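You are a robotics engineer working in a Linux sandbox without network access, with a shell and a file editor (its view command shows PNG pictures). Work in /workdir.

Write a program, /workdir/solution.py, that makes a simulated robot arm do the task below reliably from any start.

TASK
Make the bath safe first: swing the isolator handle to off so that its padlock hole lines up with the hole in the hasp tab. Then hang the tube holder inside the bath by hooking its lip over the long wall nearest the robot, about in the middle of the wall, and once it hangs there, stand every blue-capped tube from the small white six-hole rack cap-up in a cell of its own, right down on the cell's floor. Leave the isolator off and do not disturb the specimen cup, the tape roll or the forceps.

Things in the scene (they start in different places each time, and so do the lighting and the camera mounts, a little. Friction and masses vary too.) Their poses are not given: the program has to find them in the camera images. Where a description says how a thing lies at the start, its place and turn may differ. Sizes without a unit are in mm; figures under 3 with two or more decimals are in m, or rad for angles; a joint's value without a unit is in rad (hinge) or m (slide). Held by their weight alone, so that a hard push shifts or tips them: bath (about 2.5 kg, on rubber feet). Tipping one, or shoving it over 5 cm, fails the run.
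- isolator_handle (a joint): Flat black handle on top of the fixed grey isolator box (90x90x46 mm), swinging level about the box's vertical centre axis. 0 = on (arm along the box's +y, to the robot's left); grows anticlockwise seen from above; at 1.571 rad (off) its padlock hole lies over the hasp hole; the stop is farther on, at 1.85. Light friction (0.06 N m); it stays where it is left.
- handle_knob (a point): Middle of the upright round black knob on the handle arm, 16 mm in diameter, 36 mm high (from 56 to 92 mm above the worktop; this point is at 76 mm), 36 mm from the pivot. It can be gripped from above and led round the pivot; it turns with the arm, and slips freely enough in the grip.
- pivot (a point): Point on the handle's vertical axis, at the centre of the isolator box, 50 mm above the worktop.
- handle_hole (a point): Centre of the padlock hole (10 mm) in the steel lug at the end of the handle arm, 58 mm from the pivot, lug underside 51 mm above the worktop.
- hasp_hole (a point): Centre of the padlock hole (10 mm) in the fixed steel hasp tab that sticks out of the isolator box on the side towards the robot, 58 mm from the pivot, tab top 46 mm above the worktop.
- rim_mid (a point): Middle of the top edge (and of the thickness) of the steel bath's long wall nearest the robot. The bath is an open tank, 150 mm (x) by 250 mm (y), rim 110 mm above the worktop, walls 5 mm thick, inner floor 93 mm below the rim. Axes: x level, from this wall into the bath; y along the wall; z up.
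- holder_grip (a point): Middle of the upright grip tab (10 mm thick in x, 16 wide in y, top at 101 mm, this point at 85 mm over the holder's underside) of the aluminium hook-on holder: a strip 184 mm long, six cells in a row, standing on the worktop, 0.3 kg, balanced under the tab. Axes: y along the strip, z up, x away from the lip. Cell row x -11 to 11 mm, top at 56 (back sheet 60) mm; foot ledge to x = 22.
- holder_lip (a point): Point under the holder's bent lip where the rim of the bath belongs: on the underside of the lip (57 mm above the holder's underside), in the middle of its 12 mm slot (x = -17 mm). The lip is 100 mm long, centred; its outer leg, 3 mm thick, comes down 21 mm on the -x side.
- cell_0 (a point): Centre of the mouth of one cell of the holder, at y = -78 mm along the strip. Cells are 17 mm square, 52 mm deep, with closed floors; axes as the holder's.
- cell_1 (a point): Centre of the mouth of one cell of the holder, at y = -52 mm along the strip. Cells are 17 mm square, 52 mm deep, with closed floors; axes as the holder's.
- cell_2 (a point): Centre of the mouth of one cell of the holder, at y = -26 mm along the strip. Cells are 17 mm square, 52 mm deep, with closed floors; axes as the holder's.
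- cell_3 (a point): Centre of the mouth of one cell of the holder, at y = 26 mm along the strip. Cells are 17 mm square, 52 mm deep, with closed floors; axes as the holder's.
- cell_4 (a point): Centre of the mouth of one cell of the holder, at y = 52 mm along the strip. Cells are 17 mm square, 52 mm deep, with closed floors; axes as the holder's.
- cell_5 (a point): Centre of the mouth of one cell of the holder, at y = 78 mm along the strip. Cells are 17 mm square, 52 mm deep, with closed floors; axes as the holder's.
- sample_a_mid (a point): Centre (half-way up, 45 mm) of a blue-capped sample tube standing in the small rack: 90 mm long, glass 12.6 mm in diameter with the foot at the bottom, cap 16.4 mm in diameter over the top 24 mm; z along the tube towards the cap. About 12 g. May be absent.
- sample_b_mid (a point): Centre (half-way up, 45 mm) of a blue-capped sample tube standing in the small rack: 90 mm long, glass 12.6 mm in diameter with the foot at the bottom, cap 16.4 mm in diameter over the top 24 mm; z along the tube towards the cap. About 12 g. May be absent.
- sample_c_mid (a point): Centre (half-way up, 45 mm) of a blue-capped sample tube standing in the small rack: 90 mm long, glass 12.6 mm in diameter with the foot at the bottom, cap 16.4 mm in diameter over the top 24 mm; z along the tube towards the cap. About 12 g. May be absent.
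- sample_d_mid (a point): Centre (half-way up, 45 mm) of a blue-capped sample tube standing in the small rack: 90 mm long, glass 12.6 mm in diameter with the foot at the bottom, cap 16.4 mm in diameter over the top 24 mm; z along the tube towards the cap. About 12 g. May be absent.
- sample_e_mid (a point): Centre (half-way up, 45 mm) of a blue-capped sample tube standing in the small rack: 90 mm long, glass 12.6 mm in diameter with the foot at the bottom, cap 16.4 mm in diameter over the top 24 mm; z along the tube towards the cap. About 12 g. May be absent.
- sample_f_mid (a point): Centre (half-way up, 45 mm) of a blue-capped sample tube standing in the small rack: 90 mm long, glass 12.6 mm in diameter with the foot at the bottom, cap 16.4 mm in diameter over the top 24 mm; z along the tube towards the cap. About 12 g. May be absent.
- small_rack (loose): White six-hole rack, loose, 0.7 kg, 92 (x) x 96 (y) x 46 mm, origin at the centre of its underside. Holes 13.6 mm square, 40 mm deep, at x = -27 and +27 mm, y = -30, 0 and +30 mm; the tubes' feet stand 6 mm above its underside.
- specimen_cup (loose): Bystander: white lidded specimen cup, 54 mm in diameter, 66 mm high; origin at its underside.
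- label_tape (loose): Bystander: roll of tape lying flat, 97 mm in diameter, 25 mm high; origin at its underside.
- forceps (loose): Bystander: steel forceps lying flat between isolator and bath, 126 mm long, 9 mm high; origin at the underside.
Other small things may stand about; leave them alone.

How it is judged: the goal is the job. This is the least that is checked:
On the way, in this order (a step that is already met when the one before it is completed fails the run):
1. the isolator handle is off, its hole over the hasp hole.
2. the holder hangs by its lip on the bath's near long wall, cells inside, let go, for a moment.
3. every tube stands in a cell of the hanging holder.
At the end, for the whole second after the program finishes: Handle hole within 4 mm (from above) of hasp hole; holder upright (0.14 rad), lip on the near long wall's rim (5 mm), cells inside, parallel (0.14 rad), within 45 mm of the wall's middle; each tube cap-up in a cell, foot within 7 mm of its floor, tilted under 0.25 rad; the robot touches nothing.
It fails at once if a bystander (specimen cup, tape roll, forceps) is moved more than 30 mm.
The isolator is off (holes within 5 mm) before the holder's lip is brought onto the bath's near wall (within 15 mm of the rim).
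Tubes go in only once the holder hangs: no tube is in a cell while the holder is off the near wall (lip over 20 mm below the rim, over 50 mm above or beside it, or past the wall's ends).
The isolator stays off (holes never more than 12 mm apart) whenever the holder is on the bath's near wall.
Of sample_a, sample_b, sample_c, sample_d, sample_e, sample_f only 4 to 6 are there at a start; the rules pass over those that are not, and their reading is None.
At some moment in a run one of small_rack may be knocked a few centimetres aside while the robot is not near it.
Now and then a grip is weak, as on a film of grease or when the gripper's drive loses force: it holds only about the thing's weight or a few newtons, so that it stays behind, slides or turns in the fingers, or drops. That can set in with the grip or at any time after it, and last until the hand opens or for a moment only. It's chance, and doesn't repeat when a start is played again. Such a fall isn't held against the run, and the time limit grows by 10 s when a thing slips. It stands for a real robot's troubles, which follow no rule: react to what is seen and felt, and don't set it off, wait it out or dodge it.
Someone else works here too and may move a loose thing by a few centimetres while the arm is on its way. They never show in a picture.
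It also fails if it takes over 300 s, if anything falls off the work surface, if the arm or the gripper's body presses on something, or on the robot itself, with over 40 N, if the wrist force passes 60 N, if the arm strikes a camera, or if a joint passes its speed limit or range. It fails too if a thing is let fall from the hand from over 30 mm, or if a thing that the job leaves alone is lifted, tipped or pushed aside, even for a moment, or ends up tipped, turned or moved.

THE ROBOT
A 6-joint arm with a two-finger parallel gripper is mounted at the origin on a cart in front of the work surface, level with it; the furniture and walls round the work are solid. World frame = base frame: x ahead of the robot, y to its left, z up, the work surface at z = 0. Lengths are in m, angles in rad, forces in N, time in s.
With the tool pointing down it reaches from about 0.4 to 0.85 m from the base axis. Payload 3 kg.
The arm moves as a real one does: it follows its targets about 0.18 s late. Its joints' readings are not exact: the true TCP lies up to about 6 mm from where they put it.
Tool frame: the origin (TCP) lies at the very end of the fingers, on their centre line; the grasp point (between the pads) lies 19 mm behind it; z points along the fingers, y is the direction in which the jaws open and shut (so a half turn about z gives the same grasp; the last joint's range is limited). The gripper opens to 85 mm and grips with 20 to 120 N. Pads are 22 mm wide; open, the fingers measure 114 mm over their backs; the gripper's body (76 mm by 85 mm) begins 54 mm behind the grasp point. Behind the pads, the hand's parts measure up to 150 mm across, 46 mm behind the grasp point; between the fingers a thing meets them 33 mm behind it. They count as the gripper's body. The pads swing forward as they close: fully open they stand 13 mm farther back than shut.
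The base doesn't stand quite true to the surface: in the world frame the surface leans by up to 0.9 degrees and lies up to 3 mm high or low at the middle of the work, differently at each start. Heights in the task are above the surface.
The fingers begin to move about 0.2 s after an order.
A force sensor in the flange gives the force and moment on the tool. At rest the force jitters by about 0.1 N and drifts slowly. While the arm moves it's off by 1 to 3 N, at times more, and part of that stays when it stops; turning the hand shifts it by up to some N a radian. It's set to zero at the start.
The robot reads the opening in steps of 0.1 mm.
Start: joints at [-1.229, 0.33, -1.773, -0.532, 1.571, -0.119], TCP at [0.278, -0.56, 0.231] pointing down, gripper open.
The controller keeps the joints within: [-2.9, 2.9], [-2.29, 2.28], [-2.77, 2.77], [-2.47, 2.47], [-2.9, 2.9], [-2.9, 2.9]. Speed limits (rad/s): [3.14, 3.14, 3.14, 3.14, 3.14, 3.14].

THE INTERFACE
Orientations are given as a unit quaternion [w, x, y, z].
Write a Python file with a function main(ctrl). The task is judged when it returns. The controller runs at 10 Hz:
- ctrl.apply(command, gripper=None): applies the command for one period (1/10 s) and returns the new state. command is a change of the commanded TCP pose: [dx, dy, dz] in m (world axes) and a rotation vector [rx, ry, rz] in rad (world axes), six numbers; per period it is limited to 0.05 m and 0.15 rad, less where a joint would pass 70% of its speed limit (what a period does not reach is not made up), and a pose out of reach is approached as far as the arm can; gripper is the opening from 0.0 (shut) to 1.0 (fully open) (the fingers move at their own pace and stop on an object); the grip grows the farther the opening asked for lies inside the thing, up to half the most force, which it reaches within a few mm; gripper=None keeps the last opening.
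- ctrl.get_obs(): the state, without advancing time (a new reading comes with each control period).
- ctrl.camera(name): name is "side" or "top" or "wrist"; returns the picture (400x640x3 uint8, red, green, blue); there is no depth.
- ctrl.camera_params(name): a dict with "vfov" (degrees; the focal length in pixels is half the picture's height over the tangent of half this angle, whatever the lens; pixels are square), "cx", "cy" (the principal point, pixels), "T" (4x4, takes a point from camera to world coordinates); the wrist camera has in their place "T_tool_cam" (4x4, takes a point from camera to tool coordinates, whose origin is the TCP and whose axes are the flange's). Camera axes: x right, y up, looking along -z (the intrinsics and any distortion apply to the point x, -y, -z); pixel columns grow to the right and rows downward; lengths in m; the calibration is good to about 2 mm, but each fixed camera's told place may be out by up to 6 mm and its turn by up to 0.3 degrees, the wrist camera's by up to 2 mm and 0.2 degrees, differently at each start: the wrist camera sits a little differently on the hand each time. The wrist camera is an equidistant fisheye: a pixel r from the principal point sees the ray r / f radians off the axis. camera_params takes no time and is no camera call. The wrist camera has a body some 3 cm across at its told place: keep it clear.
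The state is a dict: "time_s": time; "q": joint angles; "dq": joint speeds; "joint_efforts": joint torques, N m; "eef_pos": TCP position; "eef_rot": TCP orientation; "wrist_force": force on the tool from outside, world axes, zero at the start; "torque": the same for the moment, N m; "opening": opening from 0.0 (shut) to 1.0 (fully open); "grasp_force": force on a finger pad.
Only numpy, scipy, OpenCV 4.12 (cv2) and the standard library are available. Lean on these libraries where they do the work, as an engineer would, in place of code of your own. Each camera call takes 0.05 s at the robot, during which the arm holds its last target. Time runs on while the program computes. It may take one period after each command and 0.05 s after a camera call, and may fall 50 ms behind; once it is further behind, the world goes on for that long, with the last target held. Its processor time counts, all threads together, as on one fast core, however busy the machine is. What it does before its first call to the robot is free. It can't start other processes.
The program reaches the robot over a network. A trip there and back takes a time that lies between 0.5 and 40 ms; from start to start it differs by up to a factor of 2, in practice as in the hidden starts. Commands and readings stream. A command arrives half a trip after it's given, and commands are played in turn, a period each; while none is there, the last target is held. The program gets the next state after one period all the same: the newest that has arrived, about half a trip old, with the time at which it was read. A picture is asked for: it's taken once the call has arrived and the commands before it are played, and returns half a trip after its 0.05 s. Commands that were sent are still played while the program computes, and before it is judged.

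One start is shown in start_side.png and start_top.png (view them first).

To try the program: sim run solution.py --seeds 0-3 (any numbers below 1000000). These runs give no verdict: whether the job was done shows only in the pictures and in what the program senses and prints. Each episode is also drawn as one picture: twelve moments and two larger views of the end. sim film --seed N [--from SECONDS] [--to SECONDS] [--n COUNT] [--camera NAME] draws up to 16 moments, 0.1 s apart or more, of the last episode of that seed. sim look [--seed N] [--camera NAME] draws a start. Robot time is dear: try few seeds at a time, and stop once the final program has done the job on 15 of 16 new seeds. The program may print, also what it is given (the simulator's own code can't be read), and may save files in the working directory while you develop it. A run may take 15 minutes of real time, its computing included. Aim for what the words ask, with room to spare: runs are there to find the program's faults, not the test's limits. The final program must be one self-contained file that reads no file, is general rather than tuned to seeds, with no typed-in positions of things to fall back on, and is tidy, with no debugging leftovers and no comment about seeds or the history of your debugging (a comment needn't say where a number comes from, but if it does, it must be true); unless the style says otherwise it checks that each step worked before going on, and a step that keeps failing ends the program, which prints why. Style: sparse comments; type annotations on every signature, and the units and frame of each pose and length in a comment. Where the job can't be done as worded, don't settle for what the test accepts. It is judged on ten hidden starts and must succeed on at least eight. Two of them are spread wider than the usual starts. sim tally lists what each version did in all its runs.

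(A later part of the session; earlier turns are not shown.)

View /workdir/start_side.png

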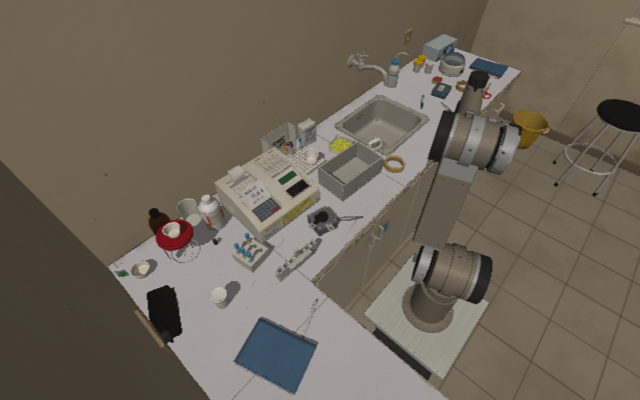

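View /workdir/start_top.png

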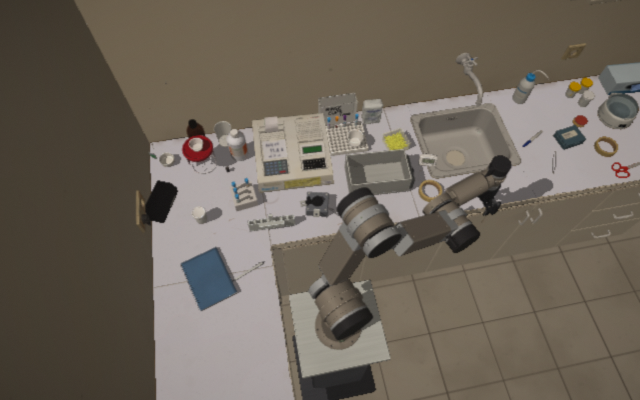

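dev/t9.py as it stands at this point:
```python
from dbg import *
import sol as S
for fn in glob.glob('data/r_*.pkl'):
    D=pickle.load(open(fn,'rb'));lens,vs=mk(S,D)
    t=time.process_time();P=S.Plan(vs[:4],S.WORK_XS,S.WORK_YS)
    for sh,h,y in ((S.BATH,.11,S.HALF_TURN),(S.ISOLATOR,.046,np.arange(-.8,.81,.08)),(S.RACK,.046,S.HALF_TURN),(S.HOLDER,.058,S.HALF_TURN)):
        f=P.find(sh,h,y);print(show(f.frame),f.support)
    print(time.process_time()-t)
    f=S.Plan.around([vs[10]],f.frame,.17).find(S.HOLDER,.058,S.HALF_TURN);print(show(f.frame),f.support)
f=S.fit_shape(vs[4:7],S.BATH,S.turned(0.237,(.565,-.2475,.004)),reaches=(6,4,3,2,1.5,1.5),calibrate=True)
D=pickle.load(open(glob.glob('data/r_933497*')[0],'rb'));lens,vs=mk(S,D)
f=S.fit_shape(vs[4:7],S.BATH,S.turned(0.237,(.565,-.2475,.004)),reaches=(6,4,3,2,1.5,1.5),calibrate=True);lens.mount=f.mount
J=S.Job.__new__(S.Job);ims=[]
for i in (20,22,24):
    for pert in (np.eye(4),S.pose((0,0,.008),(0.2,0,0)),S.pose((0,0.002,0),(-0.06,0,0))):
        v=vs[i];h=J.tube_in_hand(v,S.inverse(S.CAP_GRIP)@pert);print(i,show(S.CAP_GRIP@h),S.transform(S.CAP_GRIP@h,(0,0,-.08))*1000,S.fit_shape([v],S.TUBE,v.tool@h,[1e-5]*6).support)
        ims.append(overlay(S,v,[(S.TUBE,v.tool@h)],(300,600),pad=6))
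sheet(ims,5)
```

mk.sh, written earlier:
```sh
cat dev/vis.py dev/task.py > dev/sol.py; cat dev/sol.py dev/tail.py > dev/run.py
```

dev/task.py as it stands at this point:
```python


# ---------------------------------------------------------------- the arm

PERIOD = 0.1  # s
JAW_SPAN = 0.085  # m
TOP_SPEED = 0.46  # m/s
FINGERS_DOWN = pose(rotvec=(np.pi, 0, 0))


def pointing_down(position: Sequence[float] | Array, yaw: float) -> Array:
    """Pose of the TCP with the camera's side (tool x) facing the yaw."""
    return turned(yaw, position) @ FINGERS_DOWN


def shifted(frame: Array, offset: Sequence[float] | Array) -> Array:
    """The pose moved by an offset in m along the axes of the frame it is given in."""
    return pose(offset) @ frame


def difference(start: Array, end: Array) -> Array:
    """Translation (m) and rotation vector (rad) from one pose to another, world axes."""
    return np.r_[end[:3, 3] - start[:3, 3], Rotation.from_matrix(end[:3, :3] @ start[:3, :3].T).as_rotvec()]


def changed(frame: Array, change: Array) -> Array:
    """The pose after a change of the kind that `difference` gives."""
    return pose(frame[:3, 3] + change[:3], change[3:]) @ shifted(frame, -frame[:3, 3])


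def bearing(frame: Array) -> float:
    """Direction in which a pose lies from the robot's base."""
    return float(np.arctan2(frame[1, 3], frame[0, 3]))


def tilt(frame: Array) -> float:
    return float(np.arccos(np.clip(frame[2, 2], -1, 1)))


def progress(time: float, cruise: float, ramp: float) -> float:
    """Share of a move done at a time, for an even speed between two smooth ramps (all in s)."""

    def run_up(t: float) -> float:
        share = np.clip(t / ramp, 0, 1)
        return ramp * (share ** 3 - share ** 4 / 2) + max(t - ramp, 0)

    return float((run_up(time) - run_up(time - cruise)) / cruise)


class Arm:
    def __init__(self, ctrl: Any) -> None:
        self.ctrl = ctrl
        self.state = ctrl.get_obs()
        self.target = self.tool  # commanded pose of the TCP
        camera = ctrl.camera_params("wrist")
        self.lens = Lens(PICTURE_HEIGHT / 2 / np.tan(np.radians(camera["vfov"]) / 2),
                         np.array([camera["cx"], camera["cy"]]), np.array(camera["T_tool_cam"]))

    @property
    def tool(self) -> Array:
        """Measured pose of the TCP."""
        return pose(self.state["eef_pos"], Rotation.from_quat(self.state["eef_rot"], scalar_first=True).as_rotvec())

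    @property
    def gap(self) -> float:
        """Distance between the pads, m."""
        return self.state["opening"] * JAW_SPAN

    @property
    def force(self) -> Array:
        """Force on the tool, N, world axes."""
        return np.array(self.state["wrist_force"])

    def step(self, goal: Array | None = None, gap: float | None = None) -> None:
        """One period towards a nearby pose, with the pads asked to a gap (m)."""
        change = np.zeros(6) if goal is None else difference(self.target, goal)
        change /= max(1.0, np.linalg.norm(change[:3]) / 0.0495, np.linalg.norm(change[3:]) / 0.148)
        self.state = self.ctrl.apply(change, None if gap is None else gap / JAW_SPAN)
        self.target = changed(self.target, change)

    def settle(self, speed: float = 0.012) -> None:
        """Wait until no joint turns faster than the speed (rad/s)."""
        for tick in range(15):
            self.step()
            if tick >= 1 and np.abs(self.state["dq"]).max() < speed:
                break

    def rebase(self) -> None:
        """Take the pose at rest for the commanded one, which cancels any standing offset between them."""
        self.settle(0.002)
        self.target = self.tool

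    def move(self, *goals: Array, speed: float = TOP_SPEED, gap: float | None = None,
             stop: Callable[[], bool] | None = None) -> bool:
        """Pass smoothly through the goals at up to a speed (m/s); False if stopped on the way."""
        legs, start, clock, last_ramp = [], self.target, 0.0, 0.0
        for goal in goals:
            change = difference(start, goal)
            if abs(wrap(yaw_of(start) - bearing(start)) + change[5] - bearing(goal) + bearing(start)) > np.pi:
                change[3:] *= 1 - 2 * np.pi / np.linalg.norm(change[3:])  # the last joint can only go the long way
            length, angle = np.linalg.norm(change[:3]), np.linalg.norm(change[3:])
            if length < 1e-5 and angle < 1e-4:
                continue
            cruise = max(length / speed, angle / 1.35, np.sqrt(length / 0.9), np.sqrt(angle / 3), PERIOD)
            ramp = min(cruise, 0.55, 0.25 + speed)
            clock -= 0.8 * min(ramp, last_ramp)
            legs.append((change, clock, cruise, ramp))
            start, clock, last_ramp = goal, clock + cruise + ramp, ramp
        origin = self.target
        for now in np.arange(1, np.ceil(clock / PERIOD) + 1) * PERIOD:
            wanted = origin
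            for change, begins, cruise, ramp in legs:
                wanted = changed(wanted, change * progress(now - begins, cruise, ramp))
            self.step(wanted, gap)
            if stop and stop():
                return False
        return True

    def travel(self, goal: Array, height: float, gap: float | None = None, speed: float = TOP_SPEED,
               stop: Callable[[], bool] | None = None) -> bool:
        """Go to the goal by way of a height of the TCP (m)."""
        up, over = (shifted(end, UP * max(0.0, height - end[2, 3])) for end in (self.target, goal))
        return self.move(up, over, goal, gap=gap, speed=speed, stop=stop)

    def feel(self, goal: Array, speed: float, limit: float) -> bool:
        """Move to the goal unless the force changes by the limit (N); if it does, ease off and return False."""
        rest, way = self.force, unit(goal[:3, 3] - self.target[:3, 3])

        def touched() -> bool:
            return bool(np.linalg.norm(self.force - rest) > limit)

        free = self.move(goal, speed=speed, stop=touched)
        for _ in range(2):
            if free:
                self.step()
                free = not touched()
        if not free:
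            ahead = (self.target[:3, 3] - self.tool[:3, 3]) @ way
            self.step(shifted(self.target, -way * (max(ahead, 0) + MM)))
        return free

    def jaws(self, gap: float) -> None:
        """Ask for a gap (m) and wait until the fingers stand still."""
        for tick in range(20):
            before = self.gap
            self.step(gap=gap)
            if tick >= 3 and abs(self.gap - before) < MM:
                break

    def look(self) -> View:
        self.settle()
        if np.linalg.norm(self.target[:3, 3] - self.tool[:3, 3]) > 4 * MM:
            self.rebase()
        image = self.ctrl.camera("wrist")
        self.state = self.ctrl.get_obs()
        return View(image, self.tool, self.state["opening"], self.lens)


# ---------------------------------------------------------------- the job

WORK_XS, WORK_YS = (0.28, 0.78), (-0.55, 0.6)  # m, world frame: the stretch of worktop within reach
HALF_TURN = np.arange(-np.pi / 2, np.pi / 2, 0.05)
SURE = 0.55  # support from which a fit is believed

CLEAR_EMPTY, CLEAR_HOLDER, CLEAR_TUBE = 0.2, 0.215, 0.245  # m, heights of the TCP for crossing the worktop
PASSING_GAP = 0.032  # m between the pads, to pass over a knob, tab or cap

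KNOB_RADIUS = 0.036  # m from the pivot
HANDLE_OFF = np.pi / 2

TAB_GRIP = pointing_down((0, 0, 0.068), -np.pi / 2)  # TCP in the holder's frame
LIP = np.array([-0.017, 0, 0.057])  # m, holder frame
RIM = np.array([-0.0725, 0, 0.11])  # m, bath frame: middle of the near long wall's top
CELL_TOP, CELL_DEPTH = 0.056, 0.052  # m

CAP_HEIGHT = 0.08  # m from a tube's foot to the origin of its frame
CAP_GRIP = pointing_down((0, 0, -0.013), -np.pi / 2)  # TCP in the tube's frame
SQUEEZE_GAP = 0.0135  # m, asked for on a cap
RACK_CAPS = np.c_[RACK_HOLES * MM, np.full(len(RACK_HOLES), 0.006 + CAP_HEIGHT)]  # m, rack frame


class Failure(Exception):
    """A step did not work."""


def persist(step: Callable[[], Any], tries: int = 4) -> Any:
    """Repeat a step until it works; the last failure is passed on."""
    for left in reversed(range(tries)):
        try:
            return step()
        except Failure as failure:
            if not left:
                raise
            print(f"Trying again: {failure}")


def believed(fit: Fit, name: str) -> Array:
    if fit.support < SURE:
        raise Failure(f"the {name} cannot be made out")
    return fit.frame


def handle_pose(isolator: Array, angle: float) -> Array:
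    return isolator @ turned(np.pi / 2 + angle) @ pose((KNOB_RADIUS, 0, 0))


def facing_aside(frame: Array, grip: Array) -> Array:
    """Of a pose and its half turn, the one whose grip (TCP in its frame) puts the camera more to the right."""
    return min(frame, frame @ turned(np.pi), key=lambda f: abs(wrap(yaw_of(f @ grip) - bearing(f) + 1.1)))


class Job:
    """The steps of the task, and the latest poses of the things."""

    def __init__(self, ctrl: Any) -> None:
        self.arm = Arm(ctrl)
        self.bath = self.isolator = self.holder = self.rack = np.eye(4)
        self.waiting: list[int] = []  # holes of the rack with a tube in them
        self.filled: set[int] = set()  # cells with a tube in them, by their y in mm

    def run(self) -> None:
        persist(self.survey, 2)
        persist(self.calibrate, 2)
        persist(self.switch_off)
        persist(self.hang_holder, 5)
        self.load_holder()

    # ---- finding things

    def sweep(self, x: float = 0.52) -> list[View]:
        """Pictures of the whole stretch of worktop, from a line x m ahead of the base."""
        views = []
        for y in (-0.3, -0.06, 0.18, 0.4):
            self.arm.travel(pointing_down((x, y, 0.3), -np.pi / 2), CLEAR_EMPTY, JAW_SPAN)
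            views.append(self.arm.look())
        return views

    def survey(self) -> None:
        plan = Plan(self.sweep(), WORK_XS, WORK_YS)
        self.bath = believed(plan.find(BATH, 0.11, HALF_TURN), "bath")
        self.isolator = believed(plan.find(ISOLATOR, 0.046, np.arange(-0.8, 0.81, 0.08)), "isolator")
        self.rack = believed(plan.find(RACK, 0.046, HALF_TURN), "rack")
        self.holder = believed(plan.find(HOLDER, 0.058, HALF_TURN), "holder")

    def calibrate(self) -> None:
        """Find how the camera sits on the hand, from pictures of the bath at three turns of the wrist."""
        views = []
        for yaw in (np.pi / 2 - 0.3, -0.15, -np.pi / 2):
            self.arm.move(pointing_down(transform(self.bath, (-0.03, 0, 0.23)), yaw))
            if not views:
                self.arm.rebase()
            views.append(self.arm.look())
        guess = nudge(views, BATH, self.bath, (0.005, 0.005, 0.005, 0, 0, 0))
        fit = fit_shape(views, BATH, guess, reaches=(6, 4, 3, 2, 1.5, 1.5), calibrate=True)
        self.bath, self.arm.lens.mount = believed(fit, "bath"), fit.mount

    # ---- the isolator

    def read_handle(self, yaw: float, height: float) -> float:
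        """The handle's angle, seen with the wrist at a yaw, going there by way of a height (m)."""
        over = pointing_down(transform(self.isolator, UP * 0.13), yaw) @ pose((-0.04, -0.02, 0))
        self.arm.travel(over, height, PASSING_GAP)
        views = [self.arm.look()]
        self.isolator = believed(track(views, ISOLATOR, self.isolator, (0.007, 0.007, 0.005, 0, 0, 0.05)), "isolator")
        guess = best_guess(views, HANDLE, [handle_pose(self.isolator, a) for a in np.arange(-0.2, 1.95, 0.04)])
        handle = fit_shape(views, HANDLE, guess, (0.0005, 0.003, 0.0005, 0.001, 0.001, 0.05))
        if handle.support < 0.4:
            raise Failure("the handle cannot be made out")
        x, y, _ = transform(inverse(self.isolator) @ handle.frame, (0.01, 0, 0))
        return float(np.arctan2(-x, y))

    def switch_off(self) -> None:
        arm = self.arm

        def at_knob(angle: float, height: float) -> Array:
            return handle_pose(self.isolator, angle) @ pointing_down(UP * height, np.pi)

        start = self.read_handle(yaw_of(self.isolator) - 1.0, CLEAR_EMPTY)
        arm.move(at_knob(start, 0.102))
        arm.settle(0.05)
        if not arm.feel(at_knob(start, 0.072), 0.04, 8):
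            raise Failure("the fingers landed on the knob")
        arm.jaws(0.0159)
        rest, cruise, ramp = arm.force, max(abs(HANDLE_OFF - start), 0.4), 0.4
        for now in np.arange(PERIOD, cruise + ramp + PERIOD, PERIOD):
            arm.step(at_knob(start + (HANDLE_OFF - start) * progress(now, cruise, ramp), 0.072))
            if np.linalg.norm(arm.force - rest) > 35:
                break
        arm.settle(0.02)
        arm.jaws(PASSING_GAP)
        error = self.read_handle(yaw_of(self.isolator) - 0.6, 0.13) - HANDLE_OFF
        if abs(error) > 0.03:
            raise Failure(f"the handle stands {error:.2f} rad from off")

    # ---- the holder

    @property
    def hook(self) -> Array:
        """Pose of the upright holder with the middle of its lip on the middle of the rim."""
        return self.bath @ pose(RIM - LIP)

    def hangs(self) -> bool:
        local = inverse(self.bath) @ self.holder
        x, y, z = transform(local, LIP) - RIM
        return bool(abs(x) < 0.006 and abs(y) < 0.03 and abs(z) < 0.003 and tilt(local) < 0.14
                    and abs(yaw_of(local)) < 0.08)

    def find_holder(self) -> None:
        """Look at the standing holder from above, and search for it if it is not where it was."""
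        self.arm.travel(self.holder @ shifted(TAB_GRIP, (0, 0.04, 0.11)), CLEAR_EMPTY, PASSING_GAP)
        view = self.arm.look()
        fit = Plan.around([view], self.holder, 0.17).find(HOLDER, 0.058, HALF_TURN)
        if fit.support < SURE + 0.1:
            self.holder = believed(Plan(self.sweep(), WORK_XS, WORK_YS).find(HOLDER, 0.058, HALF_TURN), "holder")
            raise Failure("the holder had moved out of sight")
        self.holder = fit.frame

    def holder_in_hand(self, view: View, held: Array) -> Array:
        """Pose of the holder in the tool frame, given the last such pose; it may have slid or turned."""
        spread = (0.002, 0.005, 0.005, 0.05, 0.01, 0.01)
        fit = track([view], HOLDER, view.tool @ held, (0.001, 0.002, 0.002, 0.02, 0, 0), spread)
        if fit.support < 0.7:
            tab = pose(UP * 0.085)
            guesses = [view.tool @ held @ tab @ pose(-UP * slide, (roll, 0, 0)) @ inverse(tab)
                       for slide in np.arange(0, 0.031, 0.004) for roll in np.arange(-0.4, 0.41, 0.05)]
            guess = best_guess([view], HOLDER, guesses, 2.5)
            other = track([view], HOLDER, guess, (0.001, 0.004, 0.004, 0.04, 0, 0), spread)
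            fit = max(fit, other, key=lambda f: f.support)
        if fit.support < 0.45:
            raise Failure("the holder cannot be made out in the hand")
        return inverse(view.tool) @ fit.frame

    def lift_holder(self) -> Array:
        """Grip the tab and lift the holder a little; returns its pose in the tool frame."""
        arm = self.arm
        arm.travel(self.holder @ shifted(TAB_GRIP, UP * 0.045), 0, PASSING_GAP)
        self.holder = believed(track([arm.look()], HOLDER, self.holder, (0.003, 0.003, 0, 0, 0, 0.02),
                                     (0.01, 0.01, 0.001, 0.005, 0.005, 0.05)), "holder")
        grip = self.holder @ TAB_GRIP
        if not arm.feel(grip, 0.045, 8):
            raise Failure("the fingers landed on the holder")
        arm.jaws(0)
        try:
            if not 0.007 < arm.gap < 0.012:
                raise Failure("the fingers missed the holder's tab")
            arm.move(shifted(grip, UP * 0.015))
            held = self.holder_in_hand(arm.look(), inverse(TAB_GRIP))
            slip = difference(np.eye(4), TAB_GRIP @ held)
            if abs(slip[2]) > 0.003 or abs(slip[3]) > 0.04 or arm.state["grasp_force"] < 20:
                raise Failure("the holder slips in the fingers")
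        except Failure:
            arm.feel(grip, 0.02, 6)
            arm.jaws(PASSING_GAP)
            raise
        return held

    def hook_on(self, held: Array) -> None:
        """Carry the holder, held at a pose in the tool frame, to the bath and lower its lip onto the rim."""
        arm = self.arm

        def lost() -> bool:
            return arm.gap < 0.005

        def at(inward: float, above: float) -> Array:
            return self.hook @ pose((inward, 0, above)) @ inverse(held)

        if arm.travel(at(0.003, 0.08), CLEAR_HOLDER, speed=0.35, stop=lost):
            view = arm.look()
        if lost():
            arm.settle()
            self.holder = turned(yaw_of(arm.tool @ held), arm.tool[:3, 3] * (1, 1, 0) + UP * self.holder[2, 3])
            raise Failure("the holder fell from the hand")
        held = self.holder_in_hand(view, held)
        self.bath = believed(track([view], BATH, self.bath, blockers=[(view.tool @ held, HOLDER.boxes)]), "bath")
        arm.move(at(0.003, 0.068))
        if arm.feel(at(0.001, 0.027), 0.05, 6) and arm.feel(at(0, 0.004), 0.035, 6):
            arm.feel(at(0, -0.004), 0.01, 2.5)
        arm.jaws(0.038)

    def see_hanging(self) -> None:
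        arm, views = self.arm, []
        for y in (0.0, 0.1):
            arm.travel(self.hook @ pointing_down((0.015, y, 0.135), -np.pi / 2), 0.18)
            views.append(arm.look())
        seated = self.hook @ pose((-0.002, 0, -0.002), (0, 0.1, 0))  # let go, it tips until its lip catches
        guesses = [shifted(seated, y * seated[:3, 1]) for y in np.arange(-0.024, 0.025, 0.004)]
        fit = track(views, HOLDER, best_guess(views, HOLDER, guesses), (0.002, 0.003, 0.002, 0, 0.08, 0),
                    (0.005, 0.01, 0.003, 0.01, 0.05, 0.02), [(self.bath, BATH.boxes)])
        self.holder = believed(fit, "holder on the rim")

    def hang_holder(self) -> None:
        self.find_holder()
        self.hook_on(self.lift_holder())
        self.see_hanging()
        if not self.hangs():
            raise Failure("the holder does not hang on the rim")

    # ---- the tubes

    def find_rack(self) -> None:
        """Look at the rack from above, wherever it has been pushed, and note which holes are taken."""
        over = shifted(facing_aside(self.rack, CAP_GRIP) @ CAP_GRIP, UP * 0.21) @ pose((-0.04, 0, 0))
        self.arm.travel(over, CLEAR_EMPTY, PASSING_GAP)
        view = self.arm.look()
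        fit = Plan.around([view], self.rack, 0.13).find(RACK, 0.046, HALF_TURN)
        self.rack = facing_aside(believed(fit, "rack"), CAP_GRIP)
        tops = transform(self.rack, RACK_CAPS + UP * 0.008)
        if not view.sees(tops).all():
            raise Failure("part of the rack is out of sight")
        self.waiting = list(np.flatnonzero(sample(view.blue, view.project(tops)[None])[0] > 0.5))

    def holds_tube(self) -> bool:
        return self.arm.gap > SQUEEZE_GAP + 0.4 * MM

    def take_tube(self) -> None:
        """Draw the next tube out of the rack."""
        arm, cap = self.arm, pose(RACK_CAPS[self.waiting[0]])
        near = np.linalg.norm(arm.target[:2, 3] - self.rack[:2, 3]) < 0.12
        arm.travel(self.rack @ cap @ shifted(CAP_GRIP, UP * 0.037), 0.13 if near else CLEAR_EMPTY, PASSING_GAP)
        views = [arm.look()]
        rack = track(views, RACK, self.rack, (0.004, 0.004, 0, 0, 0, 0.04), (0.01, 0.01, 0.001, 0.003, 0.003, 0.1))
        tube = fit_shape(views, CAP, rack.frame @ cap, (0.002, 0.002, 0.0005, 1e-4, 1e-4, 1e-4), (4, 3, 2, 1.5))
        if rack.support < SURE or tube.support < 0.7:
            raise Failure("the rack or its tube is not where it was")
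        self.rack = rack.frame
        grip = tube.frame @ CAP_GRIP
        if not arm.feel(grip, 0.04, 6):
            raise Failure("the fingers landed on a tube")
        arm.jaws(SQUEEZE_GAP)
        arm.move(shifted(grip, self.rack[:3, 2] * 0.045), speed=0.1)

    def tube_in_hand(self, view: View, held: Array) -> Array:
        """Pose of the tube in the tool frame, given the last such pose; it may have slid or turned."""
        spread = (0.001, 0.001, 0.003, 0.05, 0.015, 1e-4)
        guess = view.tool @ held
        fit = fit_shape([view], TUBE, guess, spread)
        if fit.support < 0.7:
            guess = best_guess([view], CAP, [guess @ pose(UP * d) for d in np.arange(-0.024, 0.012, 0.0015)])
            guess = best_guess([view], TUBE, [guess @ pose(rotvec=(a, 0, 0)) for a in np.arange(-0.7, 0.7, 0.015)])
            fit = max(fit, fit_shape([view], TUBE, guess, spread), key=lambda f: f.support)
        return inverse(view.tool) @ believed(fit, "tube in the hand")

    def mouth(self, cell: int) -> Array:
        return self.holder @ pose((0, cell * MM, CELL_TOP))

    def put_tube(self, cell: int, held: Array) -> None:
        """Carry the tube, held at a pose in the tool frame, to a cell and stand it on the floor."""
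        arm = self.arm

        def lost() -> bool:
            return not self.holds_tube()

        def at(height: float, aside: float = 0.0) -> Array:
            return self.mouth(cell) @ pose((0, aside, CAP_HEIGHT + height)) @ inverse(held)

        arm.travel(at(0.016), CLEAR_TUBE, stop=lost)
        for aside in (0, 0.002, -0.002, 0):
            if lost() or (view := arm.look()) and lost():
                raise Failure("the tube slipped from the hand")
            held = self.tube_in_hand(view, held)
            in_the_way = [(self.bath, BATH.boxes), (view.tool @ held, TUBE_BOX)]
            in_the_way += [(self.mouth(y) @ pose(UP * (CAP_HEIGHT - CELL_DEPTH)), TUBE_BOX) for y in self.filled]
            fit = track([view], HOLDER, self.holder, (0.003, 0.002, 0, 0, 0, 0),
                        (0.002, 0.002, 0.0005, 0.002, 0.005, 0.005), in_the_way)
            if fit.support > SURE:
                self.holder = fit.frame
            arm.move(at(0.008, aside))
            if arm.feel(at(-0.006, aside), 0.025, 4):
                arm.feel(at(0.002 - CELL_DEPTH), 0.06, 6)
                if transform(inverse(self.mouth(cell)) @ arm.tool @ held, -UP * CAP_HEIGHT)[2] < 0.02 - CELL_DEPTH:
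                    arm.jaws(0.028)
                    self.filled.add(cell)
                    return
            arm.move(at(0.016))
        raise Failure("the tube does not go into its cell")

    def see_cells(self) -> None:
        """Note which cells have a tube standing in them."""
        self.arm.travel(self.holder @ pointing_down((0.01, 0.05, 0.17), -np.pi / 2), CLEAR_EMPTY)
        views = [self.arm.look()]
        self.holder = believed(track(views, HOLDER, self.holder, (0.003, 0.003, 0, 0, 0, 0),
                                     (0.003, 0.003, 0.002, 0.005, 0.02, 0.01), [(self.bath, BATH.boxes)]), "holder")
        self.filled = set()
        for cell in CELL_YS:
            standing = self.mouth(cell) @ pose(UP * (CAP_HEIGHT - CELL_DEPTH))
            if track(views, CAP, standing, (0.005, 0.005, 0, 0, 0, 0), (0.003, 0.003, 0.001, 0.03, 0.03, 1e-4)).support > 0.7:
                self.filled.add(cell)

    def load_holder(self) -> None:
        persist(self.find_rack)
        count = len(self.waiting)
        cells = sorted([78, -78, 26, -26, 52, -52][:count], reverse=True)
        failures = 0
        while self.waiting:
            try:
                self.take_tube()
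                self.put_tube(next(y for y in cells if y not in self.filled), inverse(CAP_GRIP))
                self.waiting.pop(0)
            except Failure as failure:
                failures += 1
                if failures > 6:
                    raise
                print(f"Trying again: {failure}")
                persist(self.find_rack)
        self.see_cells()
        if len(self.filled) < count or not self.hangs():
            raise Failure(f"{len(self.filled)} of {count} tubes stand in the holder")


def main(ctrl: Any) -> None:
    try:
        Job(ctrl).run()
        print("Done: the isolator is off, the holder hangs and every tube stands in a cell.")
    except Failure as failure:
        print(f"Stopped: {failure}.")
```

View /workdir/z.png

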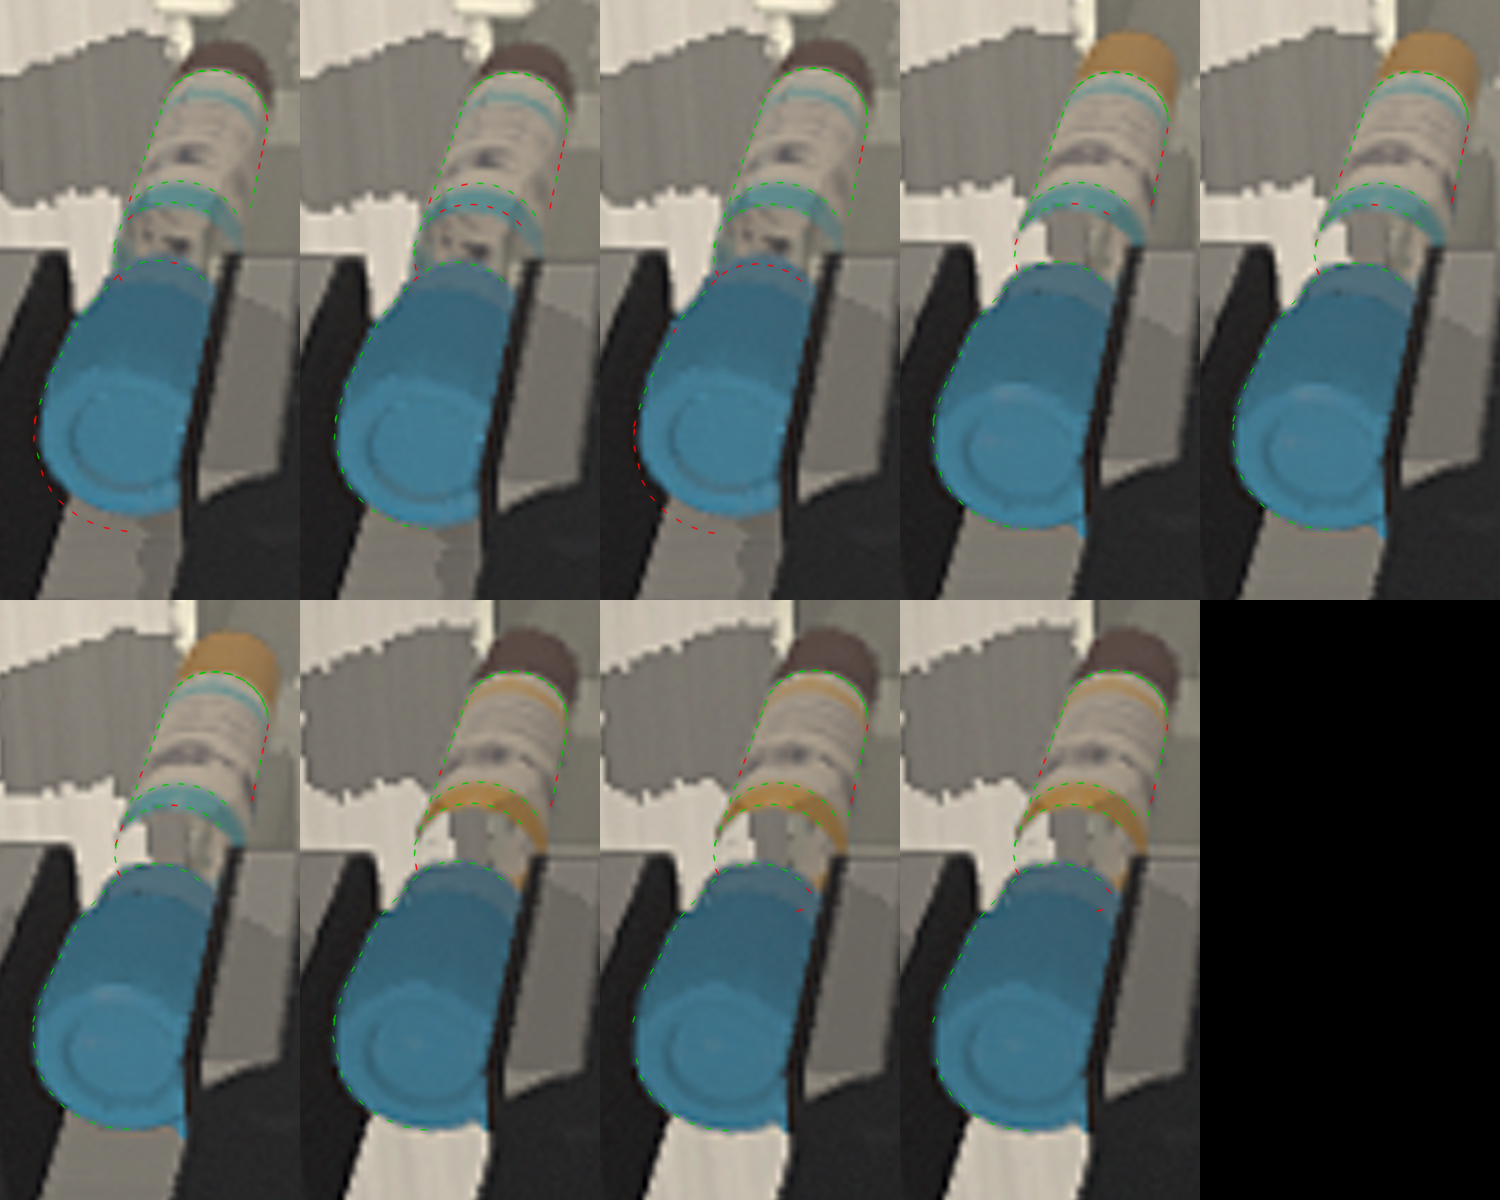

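```bash
cd /workdir && python3 - <<'E'
s=open('dev/task.py').read()
a=s.index("        spread = (0.001, 0.001, 0.003, 0.05, 0.015, 1e-4)");b=s.index("    def mouth(")
s=s[:a]+'''        last = view.tool @ held
        guess = best_guess([view], CAP, [last @ pose(UP * d) for d in np.arange(-0.024, 0.012, 0.001)], 0.5)
        guess = fit_shape([view], CAP, guess, (0.001, 0.0002, 0.003, 1e-4, 1e-4, 1e-4)).frame
        turns = np.r_[np.arange(-0.7, 0.7, 0.015), 0]
        guess = best_guess([view], TUBE, [guess @ pose(rotvec=(a, 0, 0)) for a in turns], 0.5)
        fit = fit_shape([view], TUBE, guess, (0.001, 0.0003, 0.002, 0.03, 0.015, 1e-4), (2, 1.5, 1.5))
        return inverse(view.tool) @ believed(fit, "tube in the hand")

'''+s[b:]
open('dev/task.py','w').write(s)
E
sh dev/mk.sh; python3 dev/t9.py | tail -9;  time sim run dev/run.py --seeds 0-3
```

```text
20 [ 0.2529  0.0883 -3.5511  0.0203 -0.0044 -0.0001] [  0.6059   1.7106 -83.5339] 0.8048780487804879
20 [ 1.2519  2.8086 -7.4497  0.0005  0.0028 -0.    ] [  1.0258   2.8507 -87.4494] 0.8536585365853658
20 [ 0.8834  1.6923 -6.0366  0.0098  0.0002  0.    ] [  0.8703   2.4742 -86.0327] 0.7976190476190477
22 [ 0.5345  0.0417 -0.0436  0.0073  0.0052  0.    ] [  0.1171   0.6281 -80.0404] 0.9146341463414634
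22 [ 1.1787  1.7029 -2.3897 -0.0052  0.0103 -0.0001] [  0.3567   1.2832 -82.3843] 0.9146341463414634
22 [ 1.279   1.8319 -2.7075 -0.0053  0.0111 -0.0001] [  0.3899   1.4066 -82.7014] 0.9135802469135802
24 [ 0.9805  0.0155 -1.7471  0.0027  0.0014  0.    ] [  0.8706   0.2341 -81.7467] 0.9518072289156626
24 [ 1.8091  2.0611 -4.7162 -0.0127  0.0085 -0.0002] [  1.1311   1.0472 -84.7069] 0.9024390243902439
24 [ 1.7084  1.7136 -4.3089 -0.0092  0.0075 -0.0001] [  1.1056   0.9797 -84.3033] 0.9024390243902439
seed 0: ran (113.42 s, 2.95 s of it while the program computed)
  peaks (forces smoothed over 0.04 s; joint_speed as a share of its limit): {'wrist_N': 7.09, 'joint_speed': 0.61}; upsets: ['small_rack knocked at 51.6 s']
  printed:
    18.3 handle 0.190
    25.8 handle 1.560
    42.1 hang lip [ 3.867 -0.237 -0.832] tilt 0.115
    58.3 Trying again: the rack or its tube is not where it was
    106.7 Trying again: the tube in the hand cannot be made out
    111.9 Stopped: 4 of 5 tubes stand in the holder.
    data/r_145192_26955 real 474 s 31 pictures; weak [] 0
seed 1: ran (109.27 s, 2.48 s of it while the program computed)
  peaks (forces smoothed over 0.04 s; joint_speed as a share of its limit): {'wrist_N': 26.34, 'joint_speed': 0.63}; upsets: ['small_rack knocked at 42.6 s']
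  printed:
    17.9 handle 0.194
    25.4 handle 1.555
    42.7 hang lip [ 4.943 -0.694 -0.913] tilt 0.140
    42.7 Trying again: the holder does not hang on the rim
    56.7 hang lip [ 4.107 -1.003 -0.367] tilt 0.119
    107.7 hang lip [ 4.386 -1.126  0.531] tilt 0.138
    107.7 Done: the isolator is off, the holder hangs and every tube stands in a cell.
    data/r_933497_26955 real 475 s 31 pictures; weak [] 0
seed 2: stopped at 79.27 s: the force at the wrist passed 60 N (79.27 s, 2.28 s of it while the program computed)
  peaks (forces smoothed over 0.04 s; joint_speed as a share of its limit): {'wrist_N': 60.76, 'joint_speed': 0.64}; upsets: ['holder was moved 19 mm at 27.5 s', 'small_rack knocked at 50.4 s']
  printed:
    18.2 handle 0.099
    25.7 handle 1.549
    42.4 hang lip [ 4.43  -0.217 -0.566] tilt 0.136
    60.6 Trying again: the rack or its tube is not where it was
    69.4 Trying again: the tube in the hand cannot be made out
    data/r_336343_26827 real 347 s 25 pictures; weak [] 0
seed 3: ran (79.38 s, 3.22 s of it while the program computed)
  peaks (forces smoothed over 0.04 s; joint_speed as a share of its limit): {'wrist_N': 12.39, 'joint_speed': 0.67}; upsets: ['holder was moved 25 mm at 17.3 s', 'small_rack knocked at 41.7 s']
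  printed:
    18.1 handle 0.263
    25.5 handle 1.576
    39.5 Trying again: the holder on the rim cannot be made out
    49.6 Trying again: the holder had moved out of sight
    58.9 Trying again: the holder had moved out of sight
    68.3 Trying again: the holder had moved out of sight
    77.7 Stopped: the holder had moved out of sight.
    data/r_400383_26826 real 346 s 35 pictures; weak [] 0
seed 0 drawn, picture: /workdir/pics/film_16_0.png
seed 1 drawn, picture: /workdir/pics/film_16_1.png
seed 2 drawn, picture: /workdir/pics/film_16_2.png
seed 3 drawn, picture: /workdir/pics/film_16_3.png
4 run

real	8m28.926s
user	0m0.092s
sys	0m0.024s
```

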